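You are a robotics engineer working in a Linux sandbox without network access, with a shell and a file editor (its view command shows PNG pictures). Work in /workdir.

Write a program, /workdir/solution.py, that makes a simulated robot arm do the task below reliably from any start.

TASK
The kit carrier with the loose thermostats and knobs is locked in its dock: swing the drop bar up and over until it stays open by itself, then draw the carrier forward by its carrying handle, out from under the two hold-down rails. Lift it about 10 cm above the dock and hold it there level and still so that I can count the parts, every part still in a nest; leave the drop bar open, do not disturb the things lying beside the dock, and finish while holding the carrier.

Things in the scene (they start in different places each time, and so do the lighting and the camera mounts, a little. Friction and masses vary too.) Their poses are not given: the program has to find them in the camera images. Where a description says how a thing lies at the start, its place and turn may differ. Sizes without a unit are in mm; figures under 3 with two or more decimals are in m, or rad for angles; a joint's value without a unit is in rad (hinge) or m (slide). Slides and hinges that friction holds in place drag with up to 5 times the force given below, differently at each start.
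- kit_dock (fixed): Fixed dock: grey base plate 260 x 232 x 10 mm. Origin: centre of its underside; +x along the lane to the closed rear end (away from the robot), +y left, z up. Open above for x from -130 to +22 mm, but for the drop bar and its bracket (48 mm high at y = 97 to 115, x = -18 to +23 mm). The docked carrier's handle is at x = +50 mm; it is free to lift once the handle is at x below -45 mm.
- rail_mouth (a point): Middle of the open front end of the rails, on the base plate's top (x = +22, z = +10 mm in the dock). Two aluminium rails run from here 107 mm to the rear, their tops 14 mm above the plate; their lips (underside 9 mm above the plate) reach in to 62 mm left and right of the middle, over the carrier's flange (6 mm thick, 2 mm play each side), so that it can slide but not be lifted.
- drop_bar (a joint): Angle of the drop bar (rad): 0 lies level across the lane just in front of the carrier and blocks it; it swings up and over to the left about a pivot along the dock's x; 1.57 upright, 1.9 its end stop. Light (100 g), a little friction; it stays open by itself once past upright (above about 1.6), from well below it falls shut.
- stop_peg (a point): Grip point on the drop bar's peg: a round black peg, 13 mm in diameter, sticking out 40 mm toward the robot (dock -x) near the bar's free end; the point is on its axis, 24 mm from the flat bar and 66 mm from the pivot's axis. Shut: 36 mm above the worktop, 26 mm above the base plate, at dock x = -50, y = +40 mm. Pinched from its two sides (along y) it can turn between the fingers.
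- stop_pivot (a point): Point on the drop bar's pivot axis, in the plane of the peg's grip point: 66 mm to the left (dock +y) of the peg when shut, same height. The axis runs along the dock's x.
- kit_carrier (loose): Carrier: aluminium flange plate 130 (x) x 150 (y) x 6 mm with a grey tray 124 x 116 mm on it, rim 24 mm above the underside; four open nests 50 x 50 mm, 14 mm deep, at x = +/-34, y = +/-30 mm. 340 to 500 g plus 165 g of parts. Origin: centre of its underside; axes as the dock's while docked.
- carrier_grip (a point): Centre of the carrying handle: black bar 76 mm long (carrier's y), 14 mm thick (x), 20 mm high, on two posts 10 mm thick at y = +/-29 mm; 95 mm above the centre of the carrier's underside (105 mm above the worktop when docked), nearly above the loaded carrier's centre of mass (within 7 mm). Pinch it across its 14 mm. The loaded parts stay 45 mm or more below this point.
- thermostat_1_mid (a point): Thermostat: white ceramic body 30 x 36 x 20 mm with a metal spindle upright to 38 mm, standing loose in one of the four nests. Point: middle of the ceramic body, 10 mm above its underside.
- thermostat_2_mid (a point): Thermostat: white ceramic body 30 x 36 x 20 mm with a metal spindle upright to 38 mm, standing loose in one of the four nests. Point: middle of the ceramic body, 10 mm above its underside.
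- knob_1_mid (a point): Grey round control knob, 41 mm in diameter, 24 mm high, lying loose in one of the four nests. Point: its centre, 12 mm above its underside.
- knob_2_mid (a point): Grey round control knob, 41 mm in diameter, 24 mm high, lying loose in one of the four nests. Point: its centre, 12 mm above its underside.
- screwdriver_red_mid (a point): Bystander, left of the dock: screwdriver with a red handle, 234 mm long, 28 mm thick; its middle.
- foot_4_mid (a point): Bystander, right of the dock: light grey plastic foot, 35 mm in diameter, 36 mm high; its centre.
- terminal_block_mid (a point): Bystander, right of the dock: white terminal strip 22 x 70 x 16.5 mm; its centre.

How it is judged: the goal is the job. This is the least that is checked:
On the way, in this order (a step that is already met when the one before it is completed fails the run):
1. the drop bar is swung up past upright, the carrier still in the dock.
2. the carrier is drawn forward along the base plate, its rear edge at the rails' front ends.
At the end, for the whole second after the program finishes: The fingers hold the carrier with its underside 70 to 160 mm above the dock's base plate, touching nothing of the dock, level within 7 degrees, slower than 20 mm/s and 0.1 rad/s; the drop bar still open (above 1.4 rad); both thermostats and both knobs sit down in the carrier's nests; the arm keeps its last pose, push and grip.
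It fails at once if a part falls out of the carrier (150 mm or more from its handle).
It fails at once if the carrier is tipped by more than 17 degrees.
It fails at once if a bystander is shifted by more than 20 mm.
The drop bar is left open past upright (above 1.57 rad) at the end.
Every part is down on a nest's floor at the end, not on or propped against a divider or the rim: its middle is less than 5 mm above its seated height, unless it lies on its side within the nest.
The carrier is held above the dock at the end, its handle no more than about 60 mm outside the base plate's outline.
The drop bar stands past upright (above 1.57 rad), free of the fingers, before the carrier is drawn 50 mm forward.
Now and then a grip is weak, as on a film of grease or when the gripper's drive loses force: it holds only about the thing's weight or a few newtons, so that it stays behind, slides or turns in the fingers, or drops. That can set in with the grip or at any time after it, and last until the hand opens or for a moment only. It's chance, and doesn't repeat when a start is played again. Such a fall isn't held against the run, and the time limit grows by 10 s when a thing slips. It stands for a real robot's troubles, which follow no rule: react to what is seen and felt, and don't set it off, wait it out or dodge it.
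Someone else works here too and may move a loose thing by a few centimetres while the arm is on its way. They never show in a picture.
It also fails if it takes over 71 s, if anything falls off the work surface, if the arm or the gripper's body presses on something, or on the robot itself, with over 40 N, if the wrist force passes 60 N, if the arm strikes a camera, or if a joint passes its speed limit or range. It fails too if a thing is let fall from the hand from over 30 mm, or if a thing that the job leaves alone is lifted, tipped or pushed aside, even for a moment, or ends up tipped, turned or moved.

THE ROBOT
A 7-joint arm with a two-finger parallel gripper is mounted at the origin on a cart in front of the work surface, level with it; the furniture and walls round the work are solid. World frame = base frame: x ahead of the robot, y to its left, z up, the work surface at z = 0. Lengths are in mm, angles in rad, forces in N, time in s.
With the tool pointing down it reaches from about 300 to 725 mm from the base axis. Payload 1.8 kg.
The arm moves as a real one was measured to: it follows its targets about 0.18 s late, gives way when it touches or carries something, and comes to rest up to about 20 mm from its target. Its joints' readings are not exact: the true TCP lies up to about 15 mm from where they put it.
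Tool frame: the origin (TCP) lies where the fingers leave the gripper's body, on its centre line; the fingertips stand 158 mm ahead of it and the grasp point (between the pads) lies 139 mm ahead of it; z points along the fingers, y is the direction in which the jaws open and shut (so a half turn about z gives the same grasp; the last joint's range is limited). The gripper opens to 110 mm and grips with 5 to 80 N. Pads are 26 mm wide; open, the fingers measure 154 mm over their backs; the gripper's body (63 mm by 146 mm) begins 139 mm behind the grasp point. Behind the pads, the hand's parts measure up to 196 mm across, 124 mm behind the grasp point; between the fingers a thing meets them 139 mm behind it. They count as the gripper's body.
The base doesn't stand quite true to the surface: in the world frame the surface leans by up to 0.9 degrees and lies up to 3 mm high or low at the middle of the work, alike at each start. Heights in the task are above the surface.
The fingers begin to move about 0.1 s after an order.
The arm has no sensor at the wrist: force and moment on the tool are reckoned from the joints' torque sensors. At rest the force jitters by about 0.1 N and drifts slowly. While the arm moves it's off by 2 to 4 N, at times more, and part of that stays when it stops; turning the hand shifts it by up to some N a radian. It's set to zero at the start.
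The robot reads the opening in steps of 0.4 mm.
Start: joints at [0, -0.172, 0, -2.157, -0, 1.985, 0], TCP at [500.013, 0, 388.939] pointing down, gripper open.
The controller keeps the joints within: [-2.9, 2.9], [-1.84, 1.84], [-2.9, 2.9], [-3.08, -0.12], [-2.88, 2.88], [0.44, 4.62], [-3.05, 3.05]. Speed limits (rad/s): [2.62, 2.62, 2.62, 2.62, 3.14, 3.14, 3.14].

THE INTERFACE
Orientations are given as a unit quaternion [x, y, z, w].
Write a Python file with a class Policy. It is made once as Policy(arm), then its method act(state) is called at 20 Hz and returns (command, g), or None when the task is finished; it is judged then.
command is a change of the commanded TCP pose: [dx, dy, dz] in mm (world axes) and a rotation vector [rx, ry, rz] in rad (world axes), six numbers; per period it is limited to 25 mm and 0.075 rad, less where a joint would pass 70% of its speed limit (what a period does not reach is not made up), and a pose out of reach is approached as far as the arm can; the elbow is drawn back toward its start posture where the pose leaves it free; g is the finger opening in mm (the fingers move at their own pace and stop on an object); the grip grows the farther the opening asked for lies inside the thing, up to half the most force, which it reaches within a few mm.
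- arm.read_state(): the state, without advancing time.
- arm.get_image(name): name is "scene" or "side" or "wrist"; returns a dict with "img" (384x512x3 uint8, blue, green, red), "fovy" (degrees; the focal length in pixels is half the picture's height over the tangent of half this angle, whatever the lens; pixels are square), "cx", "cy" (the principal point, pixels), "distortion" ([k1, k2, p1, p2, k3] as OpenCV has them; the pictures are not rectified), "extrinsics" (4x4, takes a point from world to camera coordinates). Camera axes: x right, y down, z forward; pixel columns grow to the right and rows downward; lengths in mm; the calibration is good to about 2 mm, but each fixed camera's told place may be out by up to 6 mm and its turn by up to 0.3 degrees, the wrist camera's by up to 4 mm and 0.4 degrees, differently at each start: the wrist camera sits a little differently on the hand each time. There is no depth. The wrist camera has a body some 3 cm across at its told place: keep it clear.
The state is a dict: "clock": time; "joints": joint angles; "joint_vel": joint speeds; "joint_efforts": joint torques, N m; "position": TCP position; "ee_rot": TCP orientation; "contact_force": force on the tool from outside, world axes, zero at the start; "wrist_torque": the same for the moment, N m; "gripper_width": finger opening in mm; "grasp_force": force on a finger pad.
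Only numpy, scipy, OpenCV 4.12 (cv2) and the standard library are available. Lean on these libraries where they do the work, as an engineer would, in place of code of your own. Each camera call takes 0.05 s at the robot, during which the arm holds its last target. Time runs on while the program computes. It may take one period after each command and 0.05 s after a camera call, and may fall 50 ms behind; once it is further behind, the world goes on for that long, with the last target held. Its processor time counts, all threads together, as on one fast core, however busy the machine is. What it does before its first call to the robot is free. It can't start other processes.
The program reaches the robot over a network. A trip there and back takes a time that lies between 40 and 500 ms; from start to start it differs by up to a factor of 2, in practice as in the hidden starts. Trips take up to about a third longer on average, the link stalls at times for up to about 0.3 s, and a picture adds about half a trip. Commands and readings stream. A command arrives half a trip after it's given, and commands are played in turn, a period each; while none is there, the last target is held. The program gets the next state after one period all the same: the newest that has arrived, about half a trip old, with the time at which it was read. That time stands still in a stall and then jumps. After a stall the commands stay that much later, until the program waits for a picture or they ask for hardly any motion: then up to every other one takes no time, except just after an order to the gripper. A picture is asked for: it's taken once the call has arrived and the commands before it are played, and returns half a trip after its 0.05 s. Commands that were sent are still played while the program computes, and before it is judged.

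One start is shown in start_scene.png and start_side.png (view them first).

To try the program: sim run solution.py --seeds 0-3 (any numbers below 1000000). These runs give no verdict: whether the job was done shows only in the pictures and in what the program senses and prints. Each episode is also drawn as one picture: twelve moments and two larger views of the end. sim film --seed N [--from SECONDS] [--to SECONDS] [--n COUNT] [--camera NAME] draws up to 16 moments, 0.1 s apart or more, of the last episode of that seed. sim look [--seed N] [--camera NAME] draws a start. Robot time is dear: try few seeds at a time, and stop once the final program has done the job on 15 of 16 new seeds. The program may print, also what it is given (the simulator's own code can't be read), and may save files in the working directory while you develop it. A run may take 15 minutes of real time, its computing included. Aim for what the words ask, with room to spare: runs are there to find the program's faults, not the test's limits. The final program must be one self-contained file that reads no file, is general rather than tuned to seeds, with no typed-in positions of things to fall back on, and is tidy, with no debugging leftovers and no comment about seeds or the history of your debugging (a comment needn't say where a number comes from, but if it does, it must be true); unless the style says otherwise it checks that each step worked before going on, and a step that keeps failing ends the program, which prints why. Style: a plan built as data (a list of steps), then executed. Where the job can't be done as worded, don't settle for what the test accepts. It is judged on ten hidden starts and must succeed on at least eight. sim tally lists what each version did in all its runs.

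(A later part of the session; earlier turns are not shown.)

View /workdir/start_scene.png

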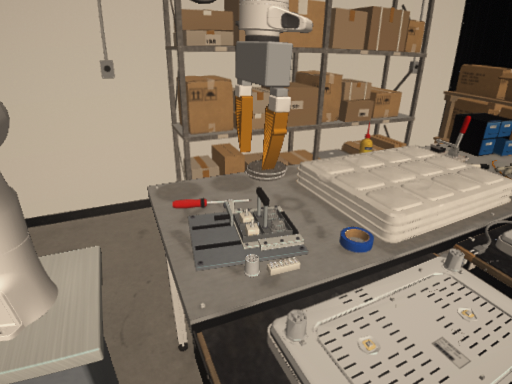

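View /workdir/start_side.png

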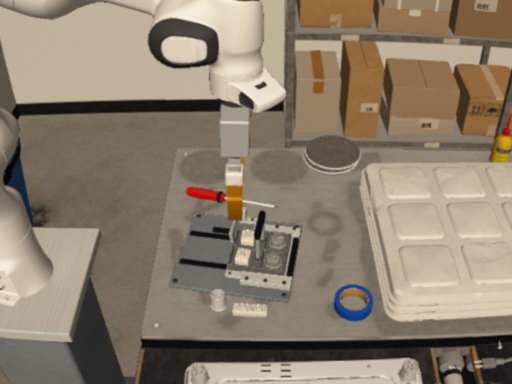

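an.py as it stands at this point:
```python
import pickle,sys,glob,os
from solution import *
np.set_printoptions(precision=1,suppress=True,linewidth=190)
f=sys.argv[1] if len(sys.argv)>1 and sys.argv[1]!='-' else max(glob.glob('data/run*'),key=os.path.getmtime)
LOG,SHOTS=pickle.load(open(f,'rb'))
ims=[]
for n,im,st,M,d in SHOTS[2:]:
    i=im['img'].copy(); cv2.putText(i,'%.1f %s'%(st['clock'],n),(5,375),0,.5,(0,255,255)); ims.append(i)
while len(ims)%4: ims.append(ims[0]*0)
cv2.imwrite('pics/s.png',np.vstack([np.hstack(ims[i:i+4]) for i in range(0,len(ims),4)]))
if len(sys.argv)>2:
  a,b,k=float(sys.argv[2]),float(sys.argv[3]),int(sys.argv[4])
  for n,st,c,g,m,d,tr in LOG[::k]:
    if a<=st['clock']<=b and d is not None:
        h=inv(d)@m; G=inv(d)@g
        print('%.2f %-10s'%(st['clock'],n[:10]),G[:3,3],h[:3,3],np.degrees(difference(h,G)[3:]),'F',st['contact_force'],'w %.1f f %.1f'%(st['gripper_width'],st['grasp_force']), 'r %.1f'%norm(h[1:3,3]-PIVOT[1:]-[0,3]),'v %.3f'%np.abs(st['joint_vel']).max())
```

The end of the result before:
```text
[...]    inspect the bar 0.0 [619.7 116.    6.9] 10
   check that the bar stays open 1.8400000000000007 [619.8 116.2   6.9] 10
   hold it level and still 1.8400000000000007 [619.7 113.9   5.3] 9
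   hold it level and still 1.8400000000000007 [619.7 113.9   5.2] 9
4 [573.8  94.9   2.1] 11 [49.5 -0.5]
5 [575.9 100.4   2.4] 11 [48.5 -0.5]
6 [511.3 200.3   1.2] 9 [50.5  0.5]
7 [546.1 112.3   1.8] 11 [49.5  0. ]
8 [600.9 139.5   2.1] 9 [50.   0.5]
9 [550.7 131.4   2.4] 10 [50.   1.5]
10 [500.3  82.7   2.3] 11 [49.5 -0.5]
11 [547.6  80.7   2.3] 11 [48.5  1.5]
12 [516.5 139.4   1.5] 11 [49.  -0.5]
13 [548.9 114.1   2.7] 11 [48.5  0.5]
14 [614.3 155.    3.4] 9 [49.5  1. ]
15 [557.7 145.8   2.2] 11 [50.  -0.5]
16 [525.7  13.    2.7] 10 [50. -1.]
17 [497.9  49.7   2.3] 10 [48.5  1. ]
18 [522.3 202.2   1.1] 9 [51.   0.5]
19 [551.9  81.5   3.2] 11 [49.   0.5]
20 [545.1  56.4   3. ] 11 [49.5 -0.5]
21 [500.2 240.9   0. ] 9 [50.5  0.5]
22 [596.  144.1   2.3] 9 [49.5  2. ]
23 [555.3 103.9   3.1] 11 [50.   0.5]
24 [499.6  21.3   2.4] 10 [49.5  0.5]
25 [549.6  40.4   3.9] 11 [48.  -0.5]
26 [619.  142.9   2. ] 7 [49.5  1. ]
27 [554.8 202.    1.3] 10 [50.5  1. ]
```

```bash
cd /workdir; cat > sabA.py <<'E'
S={}
def SAB(p,st,c):
    j=p.job; t=st['clock']
    if j.dock is None: return c
    h=(inv(j.dock)@j.hand.measured())[:3,3]
    if CUR[0].startswith('swing') and h[2]>70: S.setdefault('peg',t)
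    if CUR[0].startswith('lift') and h[2]>175: S.setdefault('car',t)
    for k in S:
        if t-S[k]<0.25: return c[0],max(c[1],22.)
    return c
E
cat > sabB.py <<'E'
S={}
def SAB(p,st,c):
    j=p.job; t=st['clock']
    if j.dock is None: return c
    h=(inv(j.dock)@j.hand.measured())[:3,3]
    if CUR[0].startswith('swing') and h[1]>88: S.setdefault('peg',t)
    if t-S.get('peg',-9)<0.25: return c[0],max(c[1],22.)
    if CUR[0].startswith('draw') and h[0]<0: S.setdefault('draw',t)
    if t-S.get('draw',-9)<0.3: return c[0],max(c[1],13.)
    if CUR[0].startswith('lift') and h[2]>135: S.setdefault('car',1)
    if S.get('car')==1:
        if c[1]>50: S['car']=2
        else: return c[0],13.2
    return c
E
cat solution.py hooks.py sabA.py > devA.py; cat solution.py hooks.py sabB.py > devB.py; sim run devA.py --seeds 21 | grep -v fit_dock | cut -c1-150; python3 an.py; cp pics/s.png pics/sA.png;  sim run devB.py --seeds 26 | grep -v fit_dock| cut -c1-150;python3 an.py
```

```text
seed 21: ran (51.66 s, 0.55 s of it while the program computed)
  peaks (forces smoothed over 0.04 s; joint_speed as a share of its limit): {'wrist_N': 9.54, 'joint_speed': 0.45}
  printed:
    0.7 calibrate the camera | err [-0.   -0.01 -0.   -0.    0.   -0.  ] trim [0. 0. 0. 0. 0. 0.] F [-0.01 -0.04 -0.03] w 110.0 f 0.0
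    0.9 find the dock | err [ 0. -0.  0. -0. -0.  0.] trim [0. 0. 0. 0. 0. 0.] F [ 0.08 -0.09 -0.08] w 110.0 f 0.0
         find_bar_angle 0.0 (0.00s)
    6.1 inspect the bar | err [-4.35 -6.52 -0.99 -0.76  0.19  0.7 ] trim [0. 0. 0. 0. 0. 0.] F [1.05 0.82 0.84] w 110.0 f 0.0
    10.3 grip the peg | err [ 2.    0.7   1.06 -0.28 -0.38  0.07] trim [ 1.37  1.95  0.04  0.6  -0.25  0.62] F [ 2.94  2.25 -0.98] w 10.6 f 9.5
    12.6 s: 'swing the bar over' failed: the grip does not hold (21.9 mm, 2.5 N)
         find_bar_angle 0.98 (0.00s)
    14.7 inspect the bar | err [ 5.23 -1.3  -1.33 -0.04 -1.3   1.17] trim [0. 0. 0. 0. 0. 0.] F [ 2.96 -0.26  1.07] w 110.0 f 0.0
    18.6 grip the peg | err [ 1.35  0.13  0.56 -0.42 -0.2  -0.07] trim [ 0.56  2.14 -0.23  0.96 -0.07 -0.29] F [0.95 0.29 0.42] w 10.6 f 9.5
    21.4 swing the bar over | err [ 0.09 -6.65  1.59  0.53 -1.1   0.72] trim [ 0.56  2.14 -0.23  0.96 -0.07 -0.29] F [ 0.68 -0.84  3.27] w 10.6 f 9.8
    22.4 let go of the peg | err [  7.87  -2.43 -41.91  -0.52  -1.03   1.03] trim [0. 0. 0. 0. 0. 0.] F [ 2.39 -0.15 -1.62] w 43.8 f 0.0
         find_bar_angle 1.88 (0.00s)
    23.7 check that the bar stays open | err [ 6.81  2.86 -3.04 -0.55 -0.47 -0.78] trim [0. 0. 0. 0. 0. 0.] F [2.21 0.65 0.23] w 110.0 f 0.0
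         find_handle [ 49.5   1.  105. ] [0. 0. 0.] (0.11s)
    26.4 find the carrier | err [ 3.32  0.5  -5.62  0.04 -0.92 -0.66] trim [0. 0. 0. 0. 0. 0.] F [-1.3   1.76 -0.24] w 100.2 f 0.0
         find_handle [ 49.5   0.5 105. ] [0. 0. 0.] (0.12s)
    30.4 grip the handle | err [ 0.73 -0.12  0.27 -0.23  0.14 -0.14] trim [ 1.33  1.21  0.04  0.47 -0.42  0.45] F [0.25 0.14 1.11] w 11.7 f 40.0
         find_flange_offset [-0.23  1.12 -1.04] (0.00s)
    35.1 draw the carrier out | err [ 0.02  2.47  1.92  0.36 -0.    0.01] trim [-7.44  0.74 -2.18  0.12 -0.48 -0.92] F [1.66 1.06 4.06] w 11.7 f 40.0
         find_flange_offset [-0.08  1.45 -0.87] (0.00s)
    36.5 take its weight | err [ -3.37   2.66 -16.44   0.35  -0.11   0.12] trim [-7.44  0.74 -2.18  0.12 -0.48 -0.92] F [-0.87  2.12 -5.04] w 11.7 f 4
    38.3 s: 'lift it' failed: the grip does not hold (21.5 mm, 0.0 N)
         find_handle [-68.3  -0.5 105. ] [0. 0. 0.] (0.08s)
    40.7 find the carrier | err [-4.36 -3.84 -0.44 -0.23  0.48 -0.02] trim [0. 0. 0. 0. 0. 0.] F [0.28 1.02 0.73] w 100.2 f 0.0
         find_handle [-68.3  -1.  105. ] [0. 0. 0.] (0.07s)
    44.6 grip the handle | err [0.66 0.41 0.62 0.04 0.25 0.06] trim [ 1.27  1.15 -0.12  0.2  -0.52 -0.02] F [-0.59  0.76  1.54] w 11.7 f 40.0
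         find_flange_offset [ 0.21  1.   -1.27] (0.00s)
    45.8 draw the carrier out | err [-3.15 -0.06  0.61 -0.09  0.19 -0.11] trim [ 1.27  1.15 -0.12  0.2  -0.52 -0.02] F [-0.86  1.24  1.51] w 11.7 f 40
         find_flange_offset [ 0.34  1.06 -1.18] (0.01s)
    47.2 take its weight | err [  1.45   1.14 -15.52   0.28  -0.45  -0.23] trim [ 1.27  1.15 -0.12  0.2  -0.52 -0.02] F [-1.51  0.6  -6.  ] w 11.7 f 4
    49.3 lift it | err [ 3.39  0.6  -0.36  0.09 -0.48 -0.35] trim [ 1.27  1.15 15.4   0.2  -0.52 -0.02] F [ 0.92  1.61 -3.94] w 11.7 f 40.0
         find_bar_angle 1.88 (0.00s)
    49.5 check that the bar is still open | err [ 3.35  0.57 -0.38  0.08 -0.47 -0.35] trim [ 1.27  1.15 15.4   0.2  -0.52 -0.02] F [ 0.9   1.5  -4.01]
         find_flange_offset [ 0.33  1.08 -1.08] (0.00s)
         find_flange_offset [ 0.33  1.08 -1.08] (0.00s)
    50.3 hold it level and still | err [ 3.35  0.57 -0.37  0.08 -0.47 -0.35] trim [ 1.27  1.15 15.4   0.2  -0.52 -0.02] F [ 0.83  1.59 -4.07] w 11.7 f
    Done: the carrier is held above the dock and the bar is open.
    /workdir/data/run_214392381.pkl
seed 21 drawn, picture: /workdir/pics/film_7_21.png
1 run
seed 26: ran (61.02 s, 0.79 s of it while the program computed)
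  peaks (forces smoothed over 0.04 s; joint_speed as a share of its limit): {'wrist_N': 8.86, 'joint_speed': 0.43}
  printed:
    0.7 calibrate the camera | err [-0.  0. -0. -0.  0.  0.] trim [0. 0. 0. 0. 0. 0.] F [-0.08  0.21 -0.  ] w 110.0 f 0.0
    0.9 find the dock | err [ 0. -0. -0.  0.  0.  0.] trim [0. 0. 0. 0. 0. 0.] F [-0.11  0.33  0.1 ] w 110.0 f 0.0
         find_bar_angle 0.0 (0.00s)
    5.3 inspect the bar | err [-5.66 -3.43 -1.15 -0.11  0.31  0.71] trim [0. 0. 0. 0. 0. 0.] F [ 0.75  3.73 -0.87] w 110.0 f 0.0
    9.5 grip the peg | err [-0.24  2.44  0.52  0.03  0.01  0.13] trim [ 2.43 -1.74  0.17 -0.16 -0.45  0.82] F [ 0.08  2.32 -1.77] w 10.6 f 9.5
    12.7 s: 'swing the bar over' failed: the grip does not hold (21.5 mm, 0.4 N)
         find_bar_angle 1.72 (0.00s)
    14.7 inspect the bar | err [12.56  0.31 -4.44 -0.61 -1.32 -0.58] trim [0. 0. 0. 0. 0. 0.] F [-0.12  1.34 -2.51] w 110.0 f 0.0
    18.4 grip the peg | err [-0.01 -0.58 -0.01 -0.32  0.1   0.62] trim [ 0.16  2.19 -0.1   0.5  -0.08 -0.6 ] F [-0.18  1.29 -1.97] w 10.6 f 9.5
    20.1 swing the bar over | err [ 0.37 -7.3   3.25 -0.07 -0.32  0.38] trim [ 0.16  2.19 -0.1   0.5  -0.08 -0.6 ] F [ 1.59 -1.44 -0.07] w 10.6 f 9.5
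    21.1 let go of the peg | err [  6.81  -2.38 -47.6   -0.32  -0.81   1.12] trim [0. 0. 0. 0. 0. 0.] F [ 0.61  2.51 -2.17] w 43.8 f 0.0
         find_bar_angle 1.86 (0.00s)
    22.4 check that the bar stays open | err [12.19  0.65 -4.2  -0.37 -1.09 -0.7 ] trim [0. 0. 0. 0. 0. 0.] F [ 1.44  0.65 -0.77] w 110.0 f 0.0
         find_handle [ 50.   0. 105.] [0. 0. 0.] (0.12s)
    25.0 find the carrier | err [-1.48  0.75 -2.3   0.52 -0.5  -0.86] trim [0. 0. 0. 0. 0. 0.] F [-0.79 -0.31 -0.94] w 100.2 f 0.0
         find_handle [ 50.   -0.5 105. ] [0. 0. 0.] (0.12s)
    29.3 grip the handle | err [ 0.97  1.62 -0.84  0.28  0.2  -0.11] trim [ 2.95 -1.12  0.41 -0.42 -1.04  0.71] F [-1.98  0.99  2.1 ] w 11.7 f 40.0
    31.5 s: 'draw the carrier out' failed: the grip does not hold (13.2 mm, 10.1 N)
         find_handle [-38.41   0.   105.  ] [0. 0. 0.] (0.07s)
    34.8 find the carrier | err [-0.86 -1.89 -2.5   0.18 -0.62  0.69] trim [0. 0. 0. 0. 0. 0.] F [ 0.51  0.74 -0.1 ] w 100.2 f 0.0
         find_handle [-38.41  -0.5  105.  ] [0. 0. 0.] (0.08s)
    38.8 grip the handle | err [ 0.87 -0.18 -0.25  0.05  0.34  0.67] trim [ 2.22  0.94  0.25  0.12 -0.84 -0.5 ] F [-2.35  0.38  0.37] w 11.7 f 40.0
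         find_flange_offset [ 0.04  2.24 -0.82] (0.00s)
    41.3 draw the carrier out | err [ 0.34 -0.25 -0.26  0.03  0.01  0.01] trim [-6.3   1.63  0.48  0.08 -0.78 -1.14] F [1.52 1.75 1.65] w 11.7 f 40.0
         find_flange_offset [ 0.25  2.16 -0.74] (0.00s)
    42.8 take its weight | err [ -1.68  -0.03 -15.55   0.07  -0.26   0.05] trim [-6.3   1.63  0.48  0.08 -0.78 -1.14] F [-0.3  -0.01 -6.67] w 11.7 f 4
    44.0 s: 'lift it' failed: the grip does not hold (13.2 mm, 8.2 N)
         find_handle [-76.69   2.   105.  ] [0. 0. 0.] (0.08s)
    47.8 find the carrier | err [ 3.66 -0.29 -2.25  0.09 -0.53 -0.03] trim [0. 0. 0. 0. 0. 0.] F [ 1.31  3.19 -2.19] w 100.2 f 0.0
         find_handle [-76.19   1.   105.  ] [0. 0. 0.] (0.09s)
    51.8 grip the handle | err [ 0.72 -0.18 -0.13  0.1   0.37  0.17] trim [ 2.31  0.95  0.12  0.09 -0.87 -0.12] F [-2.74  0.54 -0.37] w 11.7 f 40.0
         find_flange_offset [ 0.    1.94 -0.48] (0.00s)
    54.1 draw the carrier out | err [-0.4   0.4  -0.18  0.08 -0.05 -0.06] trim [11.42  2.05  0.44  0.09 -1.16 -0.13] F [-2.58 -1.73  0.28] w 11.7 f 40
         find_flange_offset [ 0.37  1.93 -0.72] (0.00s)
    55.5 take its weight | err [  9.17   2.49 -17.45   0.24  -0.7   -0.07] trim [11.42  2.05  0.44  0.09 -1.16 -0.13] F [ 0.01  0.41 -9.19] w 11.7 f 4
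    58.6 lift it | err [ 7.52  0.21  2.03 -0.09 -0.04 -0.22] trim [ 0.96  0.89 18.63  0.05 -0.7   0.07] F [-1.42  1.83 -7.91] w 11.7 f 40.0
         find_bar_angle 1.84 (0.00s)
    58.8 check that the bar is still open | err [ 7.49  0.24  2.25 -0.09 -0.06 -0.22] trim [ 0.96  0.89 18.63  0.05 -0.7   0.07] F [-1.3   1.94 -7.93]
         find_flange_offset [ 0.41  1.93 -0.65] (0.01s)
         find_flange_offset [ 0.41  1.93 -0.65] (0.01s)
    59.6 hold it level and still | err [ 7.48  0.23  2.25 -0.09 -0.05 -0.22] trim [ 0.96  0.89 18.63  0.05 -0.7   0.07] F [-1.2   1.78 -7.95] w 11.7 f
    Done: the carrier is held above the dock and the bar is open.
    /workdir/data/run_214434023.pkl
seed 26 drawn, picture: /workdir/pics/film_8_26.png
1 run
```

View /workdir/pics/sA.png

```bash
cd /workdir; python3 an.py data/run_214434023.pkl 30.5 59 4 | cut -c1-150 | awk '$1<34.5 || ($1>42.5 && $1<47) || $1>51.5'; python3 an.py data/run_214392381.pkl 37.5 40.5 2| cut -c1-150
```

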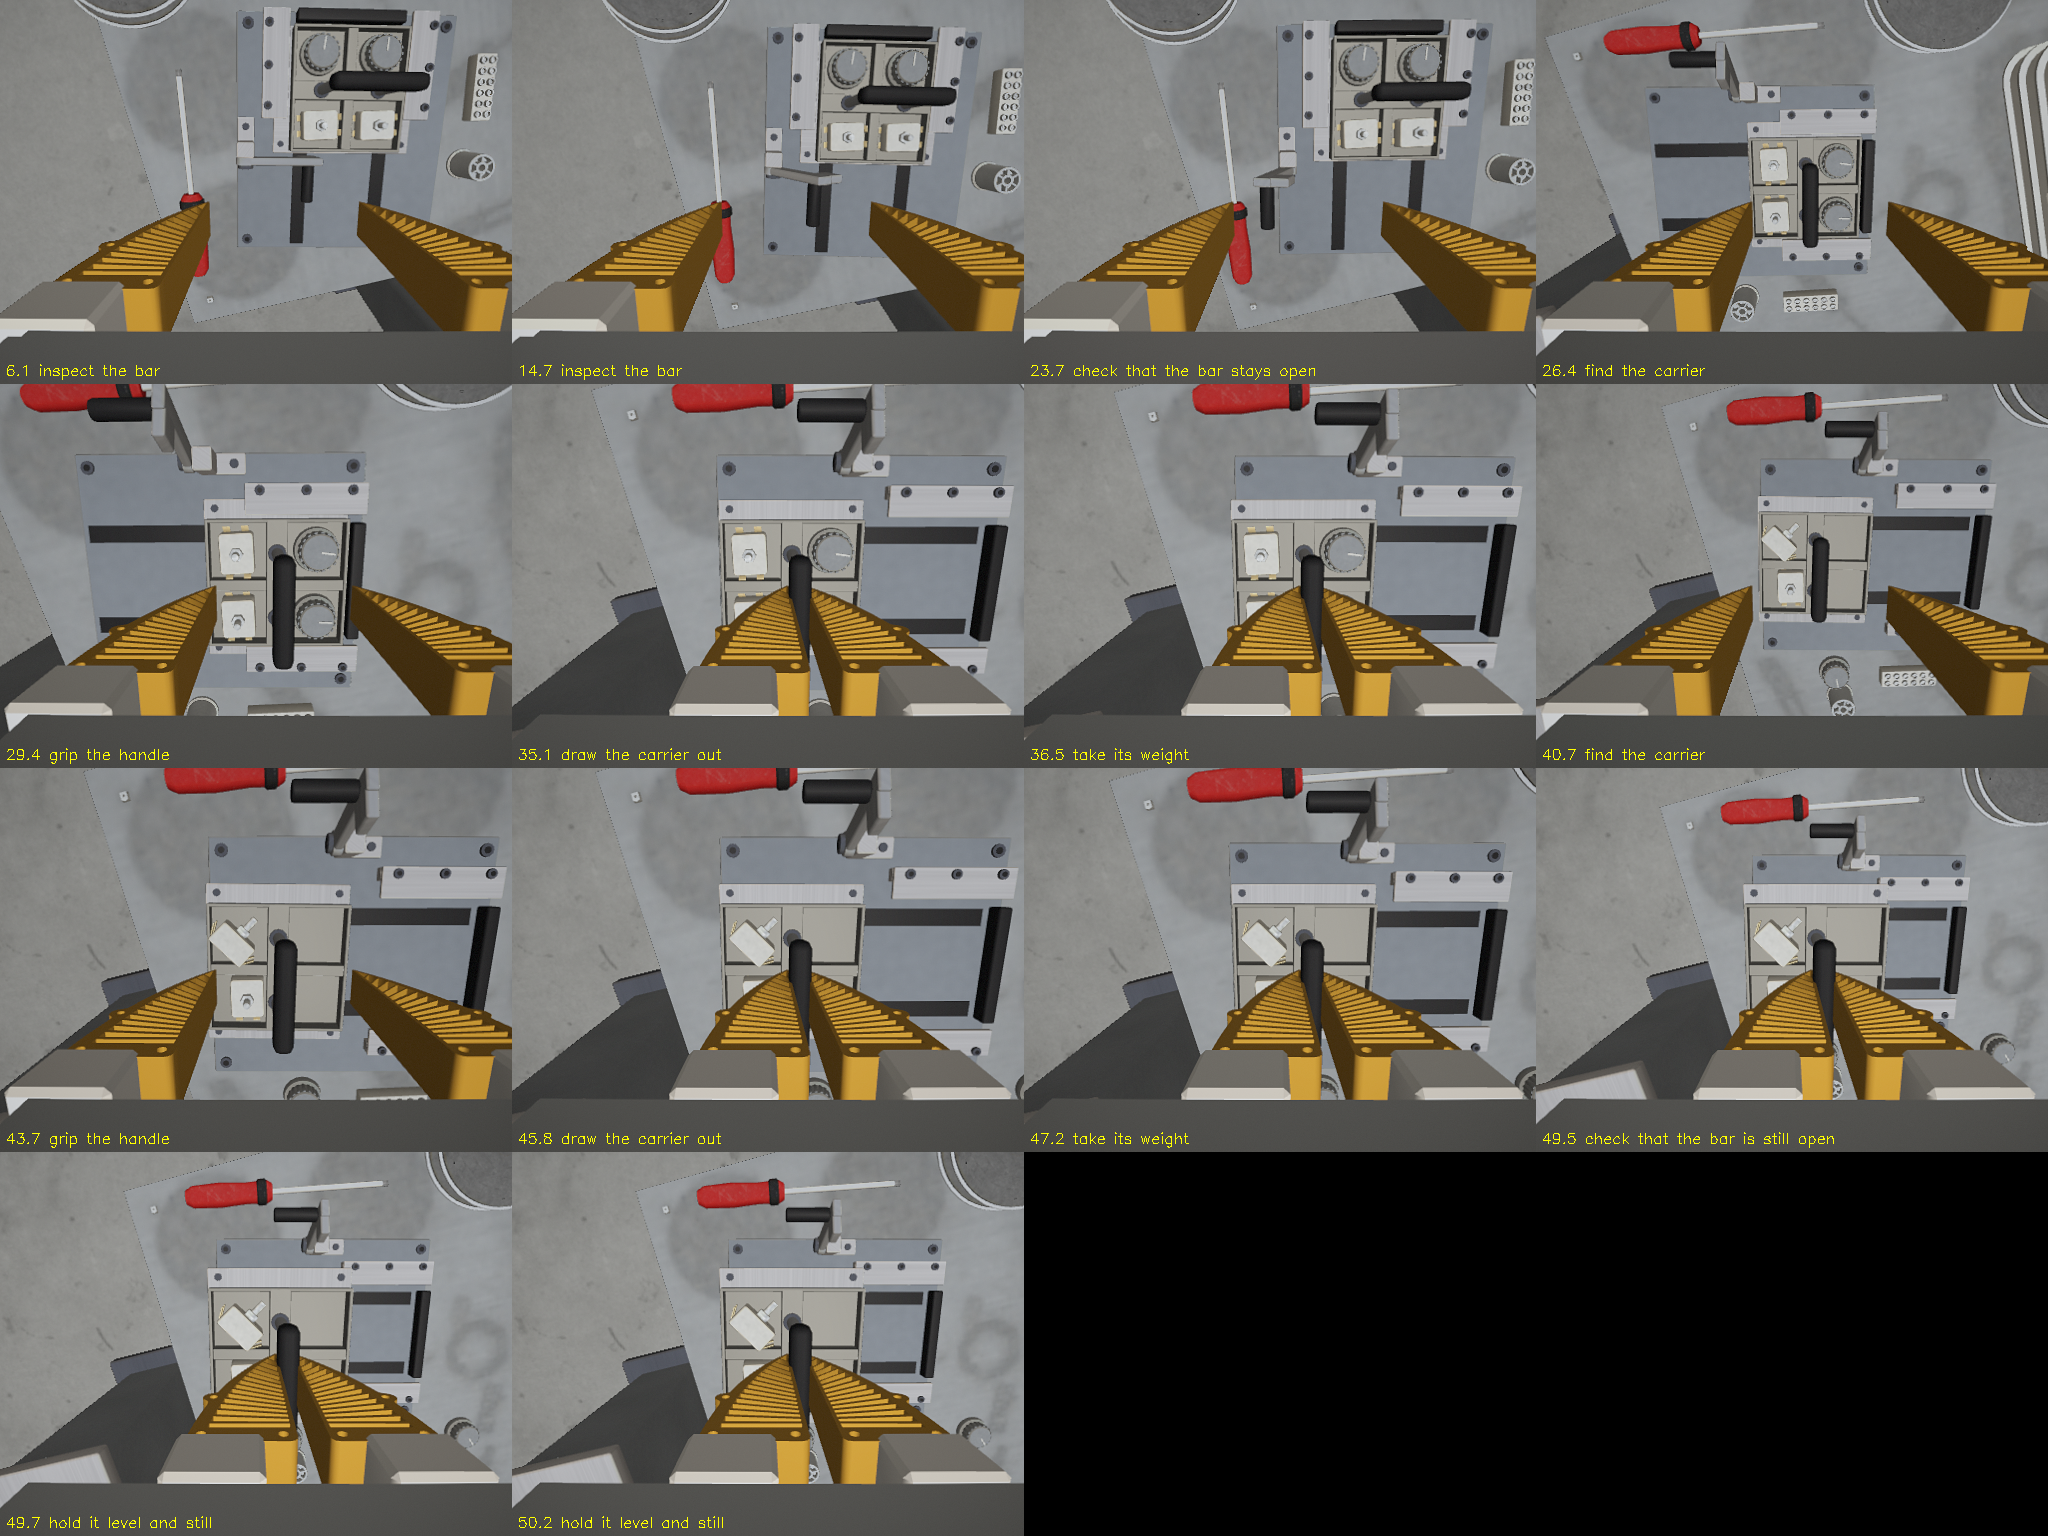

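```text
30.54 draw the c [ 4.7 -1.2 97.1] [36.1  0.3 96.3] [ 0.2 -0.4  0.1] F [3.  1.3 2.3] w 11.7 f 40.0 r 120.2 v 0.238
30.73 draw the c [-7.7 -0.9 97.1] [25.5  0.5 96.4] [ 0.2 -0.4  0.2] F [0.9 1.4 1.6] w 11.7 f 40.0 r 120.1 v 0.259
30.94 draw the c [-20.1  -0.7  97.1] [12.9  0.6 96.4] [ 0.2 -0.4  0.4] F [1.5 0.7 0.7] w 11.7 f 40.0 r 120.0 v 0.269
31.14 draw the c [-31.8  -0.5  97. ] [ 0.2  0.6 96.5] [ 0.2 -0.3  0.5] F [ 2.2 -0.6  1. ] w 11.7 f 40.0 r 120.0 v 0.263
31.34 draw the c [-42.3  -0.4  97. ] [-12.3   0.6  96.5] [ 0.2 -0.3  0.7] F [2.9 0.7 0.9] w 11.7 f 40.0 r 120.1 v 0.248
31.54 draw the c [-44.1  -1.7  97.3] [-23.8   0.6  96.6] [0.7 0.7 0.1] F [2.9 1.7 0.6] w 13.2 f 9.2 r 120.1 v 0.220
31.74 draw the c [-44.1  -1.7  97.1] [-34.    0.5  96.6] [0.7 0.8 0.2] F [1.1 1.  1.8] w 12.9 f 16.3 r 120.2 v 0.147
31.94 draw the c [-44.1  -1.7  97. ] [-38.5   0.3  96.7] [0.6 0.8 0.3] F [2.  1.1 1.3] w 11.7 f 40.0 r 120.4 v 0.025
32.14 draw the c [-44.1  -1.7  97. ] [-38.6   0.3  96.7] [0.6 0.8 0.3] F [2.2 1.5 1.5] w 11.7 f 40.0 r 120.4 v 0.003
32.34 draw the c [-44.1  -1.7  97. ] [-38.6   0.3  96.7] [0.6 0.8 0.3] F [2.1 1.6 1.6] w 11.7 f 40.0 r 120.4 v 0.003
32.54 draw the c [-44.1  -1.7  97. ] [-38.6   0.3  96.7] [0.6 0.8 0.3] F [2.  1.5 1.7] w 11.7 f 40.0 r 120.4 v 0.002
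32.74 draw the c [-44.1  -1.7  97. ] [-38.9   0.3  96.4] [0.6 0.8 0.3] F [1.3 1.5 1.3] w 23.4 f 0.0 r 120.3 v 0.027
32.94 draw the c [-44.1  -1.7  97. ] [-42.6  -0.4  93.4] [0.6 1.2 0.3] F [-0.6  1.3 -1.2] w 93.4 f 0.0 r 119.5 v 0.019
33.14 draw the c [-44.1  -1.7 111.7] [-43.1  -0.5  92.9] [0.5 1.3 0.3] F [-0.2  0.9  0.4] w 99.8 f 0.0 r 119.3 v 0.002
33.33 draw the c [-44.1  -1.7 144.7] [-42.6  -0.4  94.3] [0.6 1.2 0.3] F [ 0.6  0.7 -2.2] w 100.2 f 0.0 r 119.9 v 0.048
33.54 draw the c [-44.1  -1.7 171.1] [-39.6  -0.  111.2] [0.6 0.3 0.3] F [-0.2  0.2 -1.3] w 100.2 f 0.0 r 128.3 v 0.281
33.74 find the c [-44.   -1.6 175. ] [-40.   -0.5 146.6] [ 0.5 -0.1  0.4] F [-1.4  0.6 -1.9] w 100.2 f 0.0 r 151.4 v 0.355
33.94 find the c [-43.3  -0.6 175. ] [-40.1  -0.8 172. ] [ 0.2 -1.2  0.7] F [ 0.3  1.  -0.4] w 100.2 f 0.0 r 170.6 v 0.094
34.14 find the c [-42.9   0.  175. ] [-42.2  -1.4 173.5] [-0.  -1.3  0.9] F [ 0.2  1.4 -1.8] w 100.2 f 0.0 r 172.1 v 0.046
34.34 find the c [-42.9   0.  175. ] [-44.5  -1.9 172.6] [ 0.1 -0.8  0.8] F [ 0.7  0.6 -1. ] w 100.2 f 0.0 r 171.8 v 0.034
42.52 take its w [-63.   0. 125.] [-64.7   0.3 109.5] [ 0.  -0.3  0. ] F [-0.2  0.2 -6.7] w 11.7 f 40.0 r 127.0 v 0.002
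42.92 lift it    [-63.2   0.1 112.8] [-64.9   0.3 109.5] [ 0.  -0.3  0. ] F [-0.3  0.  -6.6] w 11.7 f 40.0 r 127.0 v 0.001
43.12 lift it    [-63.2   0.1 122.3] [-65.    0.3 109.5] [ 0.  -0.2  0. ] F [-0.8 -0.3 -6.6] w 11.7 f 40.0 r 127.0 v 0.009
43.33 lift it    [-63.2   0.1 136.5] [-66.4   0.  112. ] [ 0.  -0.1  0. ] F [ 0.1  0.5 -7.1] w 11.7 f 40.0 r 128.7 v 0.076
43.52 lift it    [-63.1   0.1 153.2] [-68.7  -0.4 121.9] [-0. -0.  0.] F [ 0.7  2.3 -8.7] w 11.7 f 40.0 r 134.9 v 0.163
43.73 lift it    [-63.1   0.  170. ] [-69.5  -0.7 138.4] [-0. -0.  0.] F [-2.1  1.6 -7.5] w 11.7 f 40.0 r 145.8 v 0.208
43.92 lift it    [-63.    0.  184.2] [-69.1  -0.7 156.7] [-0.1 -0.1  0. ] F [-0.3  0.3 -4.8] w 12.1 f 20.7 r 158.9 v 0.210
44.12 lift it    [-68.8   2.2 196.1] [-68.7  -0.8 173.2] [-0.   0.6  1.2] F [-0.1 -0.  -8.7] w 13.2 f 7.2 r 171.5 v 0.185
44.33 lift it    [-68.8   2.2 168.3] [-68.2  -0.7 184.1] [-0.   0.5  1.1] F [ 0.6  1.7 -6.8] w 13.2 f 7.1 r 180.1 v 0.028
44.52 lift it    [-68.8   2.2 131.9] [-71.6  -1.1 178.6] [-0.1  1.   1.1] F [ 0.2  2.4 -4.6] w 13.2 f 7.1 r 175.9 v 0.103
44.73 lift it    [-68.8   2.2 104.1] [-75.2  -0.9 150. ] [-0.1  1.5  1.2] F [-0.7  1.7 -7.5] w 13.2 f 7.1 r 154.1 v 0.464
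44.92 lift it    [-68.8   2.2  97. ] [-76.8  -0.2 110.4] [-0.1  1.7  1.3] F [ 0.2  2.8 -8. ] w 13.2 f 7.1 r 128.0 v 0.367
45.12 lift it    [-68.8   2.2  97. ] [-76.7   0.   93.8] [-0.   1.9  1.2] F [-0.4  1.6 -5.6] w 13.2 f 6.5 r 119.3 v 0.055
45.33 lift it    [-68.8   2.2  97. ] [-76.1   0.1  93.8] [-0.   1.8  1.2] F [-0.6  1.1 -3.2] w 13.2 f 6.4 r 119.2 v 0.002
45.52 lift it    [-68.8   2.2  97. ] [-76.1   0.1  93.8] [-0.   1.8  1.2] F [-0.7  1.2 -3.3] w 13.2 f 6.4 r 119.2 v 0.002
45.73 lift it    [-68.8   2.2  97. ] [-73.7   0.5  94.4] [0.  1.3 1.2] F [ 0.6  1.5 -1. ] w 62.4 f 0.0 r 119.2 v 0.026
45.92 lift it    [-68.8   2.2 100.9] [-73.3   0.5  94.5] [0.1 1.3 1.2] F [ 0.4  1.8 -1.1] w 99.4 f 0.0 r 119.2 v 0.002
46.12 lift it    [-68.8   2.2 127.3] [-73.2   0.5  94.5] [0.1 1.3 1.2] F [ 0.3  1.9 -1.1] w 100.2 f 0.0 r 119.2 v 0.001
46.33 lift it    [-68.8   2.2 160.3] [-69.7   1.  100. ] [0.1 0.7 1.2] F [-0.1  2.6 -1.3] w 100.2 f 0.0 r 121.5 v 0.099
46.52 lift it    [-68.8   2.2 175. ] [-65.3   0.9 127.5] [0.1 0.2 1.2] F [-0.3  1.4 -1.3] w 100.2 f 0.0 r 137.4 v 0.411
46.72 find the c [-70.3   1.5 175. ] [-64.    0.4 161.2] [ 0.1 -0.5  0.7] F [ 0.4  3.  -0.9] w 100.2 f 0.0 r 161.5 v 0.247
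46.92 find the c [-72.8   0.2 175. ] [-65.1  -0.  174.1] [ 0.1 -1.3  0.1] F [ 0.2  1.4 -0.7] w 100.2 f 0.0 r 171.7 v 0.030
51.51 grip the h [-75.8   0.1  97. ] [-75.1  -0.1  96.8] [0.1 0.4 0.2] F [-2.8  0.7 -0.9] w 11.7 f 40.0 r 120.9 v 0.002
51.72 grip the h [-75.8   0.1  97. ] [-75.1  -0.2  96.8] [0.1 0.4 0.2] F [-2.7  0.6 -0.4] w 11.7 f 40.0 r 120.9 v 0.002
51.92 draw the c [-73.2   0.1  97. ] [-75.1  -0.1  96.8] [0.1 0.4 0.1] F [-2.8  0.5 -0.4] w 11.7 f 40.0 r 120.9 v 0.002
52.12 draw the c [-65.6   0.   97. ] [-75.1  -0.1  96.8] [0.  0.4 0.1] F [-2.8  0.6 -0.4] w 11.7 f 40.0 r 120.9 v 0.001
52.32 draw the c [-63.   0.  97.] [-75.1  -0.2  96.8] [0.  0.4 0. ] F [-3.1  0.8 -0.9] w 11.7 f 40.0 r 120.9 v 0.002
52.52 draw the c [-63.   0.  97.] [-74.3  -0.1  96.9] [0.  0.4 0. ] F [-3.4  1.1 -1.7] w 11.7 f 40.0 r 120.9 v 0.025
52.72 draw the c [-63.   0.  97.] [-72.9  -0.1  96.8] [0.  0.3 0. ] F [-3.2  1.2 -1.5] w 11.7 f 40.0 r 120.8 v 0.009
52.92 draw the c [-63.   0.  97.] [-72.7  -0.1  96.8] [0.  0.3 0. ] F [-3.3  0.7 -1.4] w 11.7 f 40.0 r 120.8 v 0.003
53.12 draw the c [-63.   0.  97.] [-72.4  -0.   96.8] [0.  0.3 0. ] F [-3.3  0.8 -1.8] w 11.7 f 40.0 r 120.8 v 0.017
53.32 draw the c [-63.   0.  97.] [-70.2   0.1  96.8] [ 0.   0.2 -0. ] F [-3.4  0.6 -0.7] w 11.7 f 40.0 r 120.7 v 0.041
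53.52 draw the c [-63.   0.  97.] [-67.2   0.2  96.8] [ 0.1  0.1 -0. ] F [-2.4  0.1 -0.6] w 11.7 f 40.0 r 120.5 v 0.042
53.72 draw the c [-63.   0.  97.] [-64.6   0.4  96.8] [ 0.1 -0.  -0.1] F [-3.4 -0.1 -0.2] w 11.7 f 40.0 r 120.4 v 0.029
54.11 take its w [-63.    0.   98.2] [-63.4   0.4  96.8] [ 0.1 -0.1 -0.1] F [-2.6 -1.7  0.3] w 11.7 f 40.0 r 120.4 v 0.002
54.31 take its w [-63.    0.  106.7] [-63.3   0.5  96.8] [ 0.1 -0.1 -0.1] F [-2.7 -1.8 -0. ] w 11.7 f 40.0 r 120.4 v 0.002
54.51 take its w [-63.   0. 118.] [-63.1   0.5  97. ] [ 0.1 -0.1 -0.1] F [-2.1 -1.5 -4.2] w 11.7 f 40.0 r 120.4 v 0.006
54.71 take its w [-63.    0.  124.7] [-61.    0.7  98.6] [ 0.1 -0.3 -0.1] F [-1.4 -0.1 -8.1] w 11.7 f 40.0 r 121.0 v 0.042
54.91 take its w [-63.   0. 125.] [-56.    1.3 103.9] [ 0.2 -0.7 -0.1] F [-0.5  0.3 -8.7] w 11.7 f 40.0 r 123.2 v 0.079
55.11 take its w [-63.   0. 125.] [-53.6   1.6 107.4] [ 0.2 -0.8 -0.1] F [-0.3  0.3 -8.7] w 11.7 f 40.0 r 124.8 v 0.013
55.31 lift it    [-63.3   0.2 107.8] [-53.9   1.5 107.4] [ 0.1 -0.7 -0.1] F [ 0.1  0.4 -9.1] w 11.7 f 40.0 r 124.9 v 0.005
55.69 lift it    [-63.3   0.1 112.5] [-53.9   1.5 107.4] [ 0.1 -0.7 -0.1] F [-0.1  0.4 -9.2] w 11.7 f 40.0 r 124.9 v 0.001
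55.90 lift it    [-63.2   0.1 123. ] [-54.    1.5 107.8] [ 0.1 -0.7 -0.1] F [-0.1  0.4 -9.3] w 11.7 f 40.0 r 125.1 v 0.042
56.10 lift it    [-63.2   0.1 137.6] [-53.4   1.5 112.4] [ 0.1 -0.5 -0.1] F [ 0.2  0.5 -9.6] w 11.7 f 40.0 r 127.8 v 0.117
56.29 lift it    [-63.1   0.1 154.4] [-52.4   1.3 123.9] [ 0.1 -0.5 -0.1] F [-1.7 -0.4 -7.3] w 11.7 f 40.0 r 134.8 v 0.176
56.50 lift it    [-63.1   0.  170.9] [-51.9   1.  141.4] [ 0.1 -0.5 -0.1] F [-0.4  1.1 -7.7] w 11.7 f 40.0 r 146.7 v 0.207
56.70 lift it    [-63.    0.  184.6] [-51.7   0.6 159.2] [ 0.  -0.5 -0.2] F [-0.3  1.6 -7.9] w 11.7 f 40.0 r 159.9 v 0.201
56.89 lift it    [-63.    0.  193.8] [-51.4   0.3 174.8] [ 0.  -0.5 -0.2] F [ 0.1  2.1 -6.4] w 11.7 f 40.0 r 172.0 v 0.171
57.10 lift it    [-63.   0. 197.] [-51.1   0.1 187.8] [-0.  -0.6 -0.2] F [ 0.9  0.9 -6.8] w 11.7 f 40.0 r 182.6 v 0.114
57.30 lift it    [-63.   0. 197.] [-50.8  -0.  194.9] [-0.  -0.6 -0.2] F [ 1.   1.7 -6.4] w 11.7 f 40.0 r 188.5 v 0.044
57.50 lift it    [-63.   0. 197.] [-50.7  -0.  196.1] [-0.  -0.6 -0.2] F [ 1.1  1.6 -7.8] w 11.7 f 40.0 r 189.5 v 0.005
57.70 lift it    [-63.   0. 197.] [-50.9  -0.  196.1] [-0.  -0.6 -0.2] F [ 0.9  1.2 -7.7] w 11.7 f 40.0 r 189.5 v 0.002
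57.90 lift it    [-63.   0. 197.] [-51.   -0.1 196. ] [-0.  -0.6 -0.2] F [ 0.8  1.  -7.6] w 11.7 f 40.0 r 189.5 v 0.011
58.10 lift it    [-63.   0. 197.] [-52.3  -0.2 195.8] [-0.  -0.3 -0.2] F [ 0.8  2.2 -8.3] w 11.7 f 40.0 r 189.4 v 0.027
58.29 lift it    [-63.   0. 197.] [-53.9  -0.5 196.5] [-0.1 -0.1 -0.2] F [-0.5  2.9 -7.5] w 11.7 f 40.0 r 190.2 v 0.032
58.50 lift it    [-63.   0. 197.] [-55.3  -0.7 198.3] [-0.1 -0.  -0.2] F [-1.   2.4 -8.3] w 11.7 f 40.0 r 191.7 v 0.018
37.57 lift it    [-63.1  -0.  174.9] [-69.9  -1.8 144.3] [0.1 0.  0.1] F [-0.9  0.6 -5.6] w 11.7 f 40.0 r 150.7 v 0.221
37.67 lift it    [-63.1  -0.  181.7] [-69.6  -1.7 153.2] [ 0.1 -0.   0.1] F [ 0.8  2.6 -5.8] w 11.7 f 40.0 r 157.0 v 0.221
37.77 lift it    [-63.   -0.  187.5] [-69.3  -1.7 161.8] [ 0.1 -0.1  0.1] F [-0.7  1.3 -4.7] w 11.7 f 40.0 r 163.3 v 0.213
37.87 lift it    [-63.   -0.  192.1] [-69.2  -1.6 169.8] [ 0.1 -0.1  0.1] F [-0.5  0.5 -4.2] w 11.7 f 40.0 r 169.4 v 0.196
37.97 lift it    [-63.   -0.  195.2] [-69.   -1.6 177.1] [ 0.1 -0.1  0.1] F [ 0.4  1.8 -4. ] w 11.7 f 40.0 r 175.0 v 0.172
38.07 lift it    [-63.   -0.  196.8] [-68.8  -1.5 183.3] [ 0.1 -0.1  0.1] F [-0.4  1.3 -4.6] w 11.7 f 40.0 r 180.0 v 0.143
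38.17 lift it    [-63.   0. 197.] [-68.7  -1.4 188.4] [ 0.2 -0.2  0.1] F [ 1.9  2.1 -6.1] w 11.7 f 40.0 r 184.0 v 0.105
38.27 lift it    [-63.   0. 197.] [-67.6  -0.3 194.2] [ 0.3 -0.4  0.1] F [ 0.6  0.5 -1.2] w 20.4 f 0.0 r 188.1 v 0.102
38.37 lift it    [-70.1  -1.1 208.6] [-65.9   1.2 201.2] [ 0.4 -0.2  1. ] F [ 1.5  1.4 -1.5] w 21.9 f 0.0 r 193.1 v 0.072
38.47 lift it    [-70.1  -1.1 200.5] [-65.2   1.7 205.4] [ 0.6 -0.4  1. ] F [ 0.1  1.3 -0.1] w 12.9 f 0.0 r 196.4 v 0.047
38.57 lift it    [-70.1  -1.1 200.5] [-65.2   1.7 206.6] [ 0.7 -0.5  1. ] F [0.1 1.5 0.2] w 1.5 f 0.0 r 197.4 v 0.004
38.67 lift it    [-70.1  -1.1 200.5] [-65.3   1.6 206.5] [ 0.7 -0.5  1. ] F [ 0.4  1.6 -0.1] w 0.4 f 0.0 r 197.3 v 0.008
38.77 lift it    [-70.1  -1.1 200.5] [-66.    0.8 205. ] [ 0.5 -0.3  1. ] F [0.5 1.4 0.6] w 9.4 f 0.0 r 196.5 v 0.028
38.87 lift it    [-70.1  -1.1 200.5] [-66.8  -0.1 202.9] [ 0.4 -0.2  1. ] F [1.1 1.7 0.7] w 46.1 f 0.0 r 195.3 v 0.021
38.97 lift it    [-70.1  -1.1 200.5] [-67.2  -0.5 201.7] [ 0.3 -0.1  1. ] F [1.4 1.3 0.6] w 86.2 f 0.0 r 194.5 v 0.013
39.07 lift it    [-70.1  -1.1 199.9] [-67.2  -0.5 201.4] [ 0.2 -0.   1. ] F [1.3 1.5 0.5] w 98.3 f 0.0 r 194.2 v 0.002
39.17 lift it    [-70.1  -1.1 195.2] [-67.3  -0.5 201.3] [ 0.2 -0.   1. ] F [1.5 1.2 0.7] w 99.8 f 0.0 r 194.2 v 0.004
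39.27 lift it    [-70.1  -1.1 187.7] [-67.3  -0.5 201.3] [ 0.2 -0.   1. ] F [1.4 1.2 0.8] w 99.8 f 0.0 r 194.2 v 0.003
39.37 lift it    [-70.1  -1.1 180.3] [-67.4  -0.6 201.1] [ 0.2 -0.   1. ] F [1.7 0.6 0.7] w 100.2 f 0.0 r 194.0 v 0.010
39.47 lift it    [-70.1  -1.1 175.6] [-68.4  -1.7 199.1] [0.  0.2 1. ] F [0.4 1.  0.6] w 100.2 f 0.0 r 193.0 v 0.041
39.57 find the c [-70.   -1.1 175. ] [-69.7  -3.1 194.3] [-0.2  0.4  1. ] F [-0.8  1.4  0.5] w 100.2 f 0.0 r 189.8 v 0.128
39.67 find the c [-69.5  -0.9 175. ] [-70.2  -3.5 187.2] [-0.2  0.4  0.8] F [-0.5  1.4  0.6] w 100.2 f 0.0 r 184.3 v 0.167
39.77 find the c [-68.7  -0.6 175. ] [-70.7  -3.9 180.3] [-0.2  0.4  0.5] F [-0.4  2.3  1.6] w 100.2 f 0.0 r 179.0 v 0.103
39.87 find the c [-67.9  -0.2 175. ] [-71.   -4.2 176.1] [-0.3  0.4  0.3] F [0.5 2.2 0.1] w 100.2 f 0.0 r 175.9 v 0.056
39.97 find the c [-67.4  -0.  175. ] [-71.   -4.3 174.7] [-0.4  0.4  0.1] F [0.6 2.  0.1] w 100.2 f 0.0 r 174.9 v 0.009
40.07 find the c [-67.3   0.  175. ] [-70.9  -4.5 174.6] [-0.4  0.4  0. ] F [0.7 1.4 0.4] w 100.2 f 0.0 r 175.0 v 0.010
40.17 find the c [-67.3   0.  175. ] [-70.7  -4.7 174.6] [-0.4  0.4  0. ] F [0.1 1.4 0.4] w 100.2 f 0.0 r 175.1 v 0.009
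40.27 find the c [-67.3   0.  175. ] [-70.6  -4.8 174.6] [-0.4  0.4 -0. ] F [0.4 0.9 0.8] w 100.2 f 0.0 r 175.1 v 0.003
40.37 find the c [-67.3   0.  175. ] [-70.5  -4.9 174.6] [-0.3  0.4 -0. ] F [0.4 0.9 0.5] w 100.2 f 0.0 r 175.2 v 0.003
40.47 find the c [-67.3   0.  175. ] [-70.5  -4.9 174.6] [-0.3  0.4 -0. ] F [0.2 1.1 0.7] w 100.2 f 0.0 r 175.2 v 0.002
```

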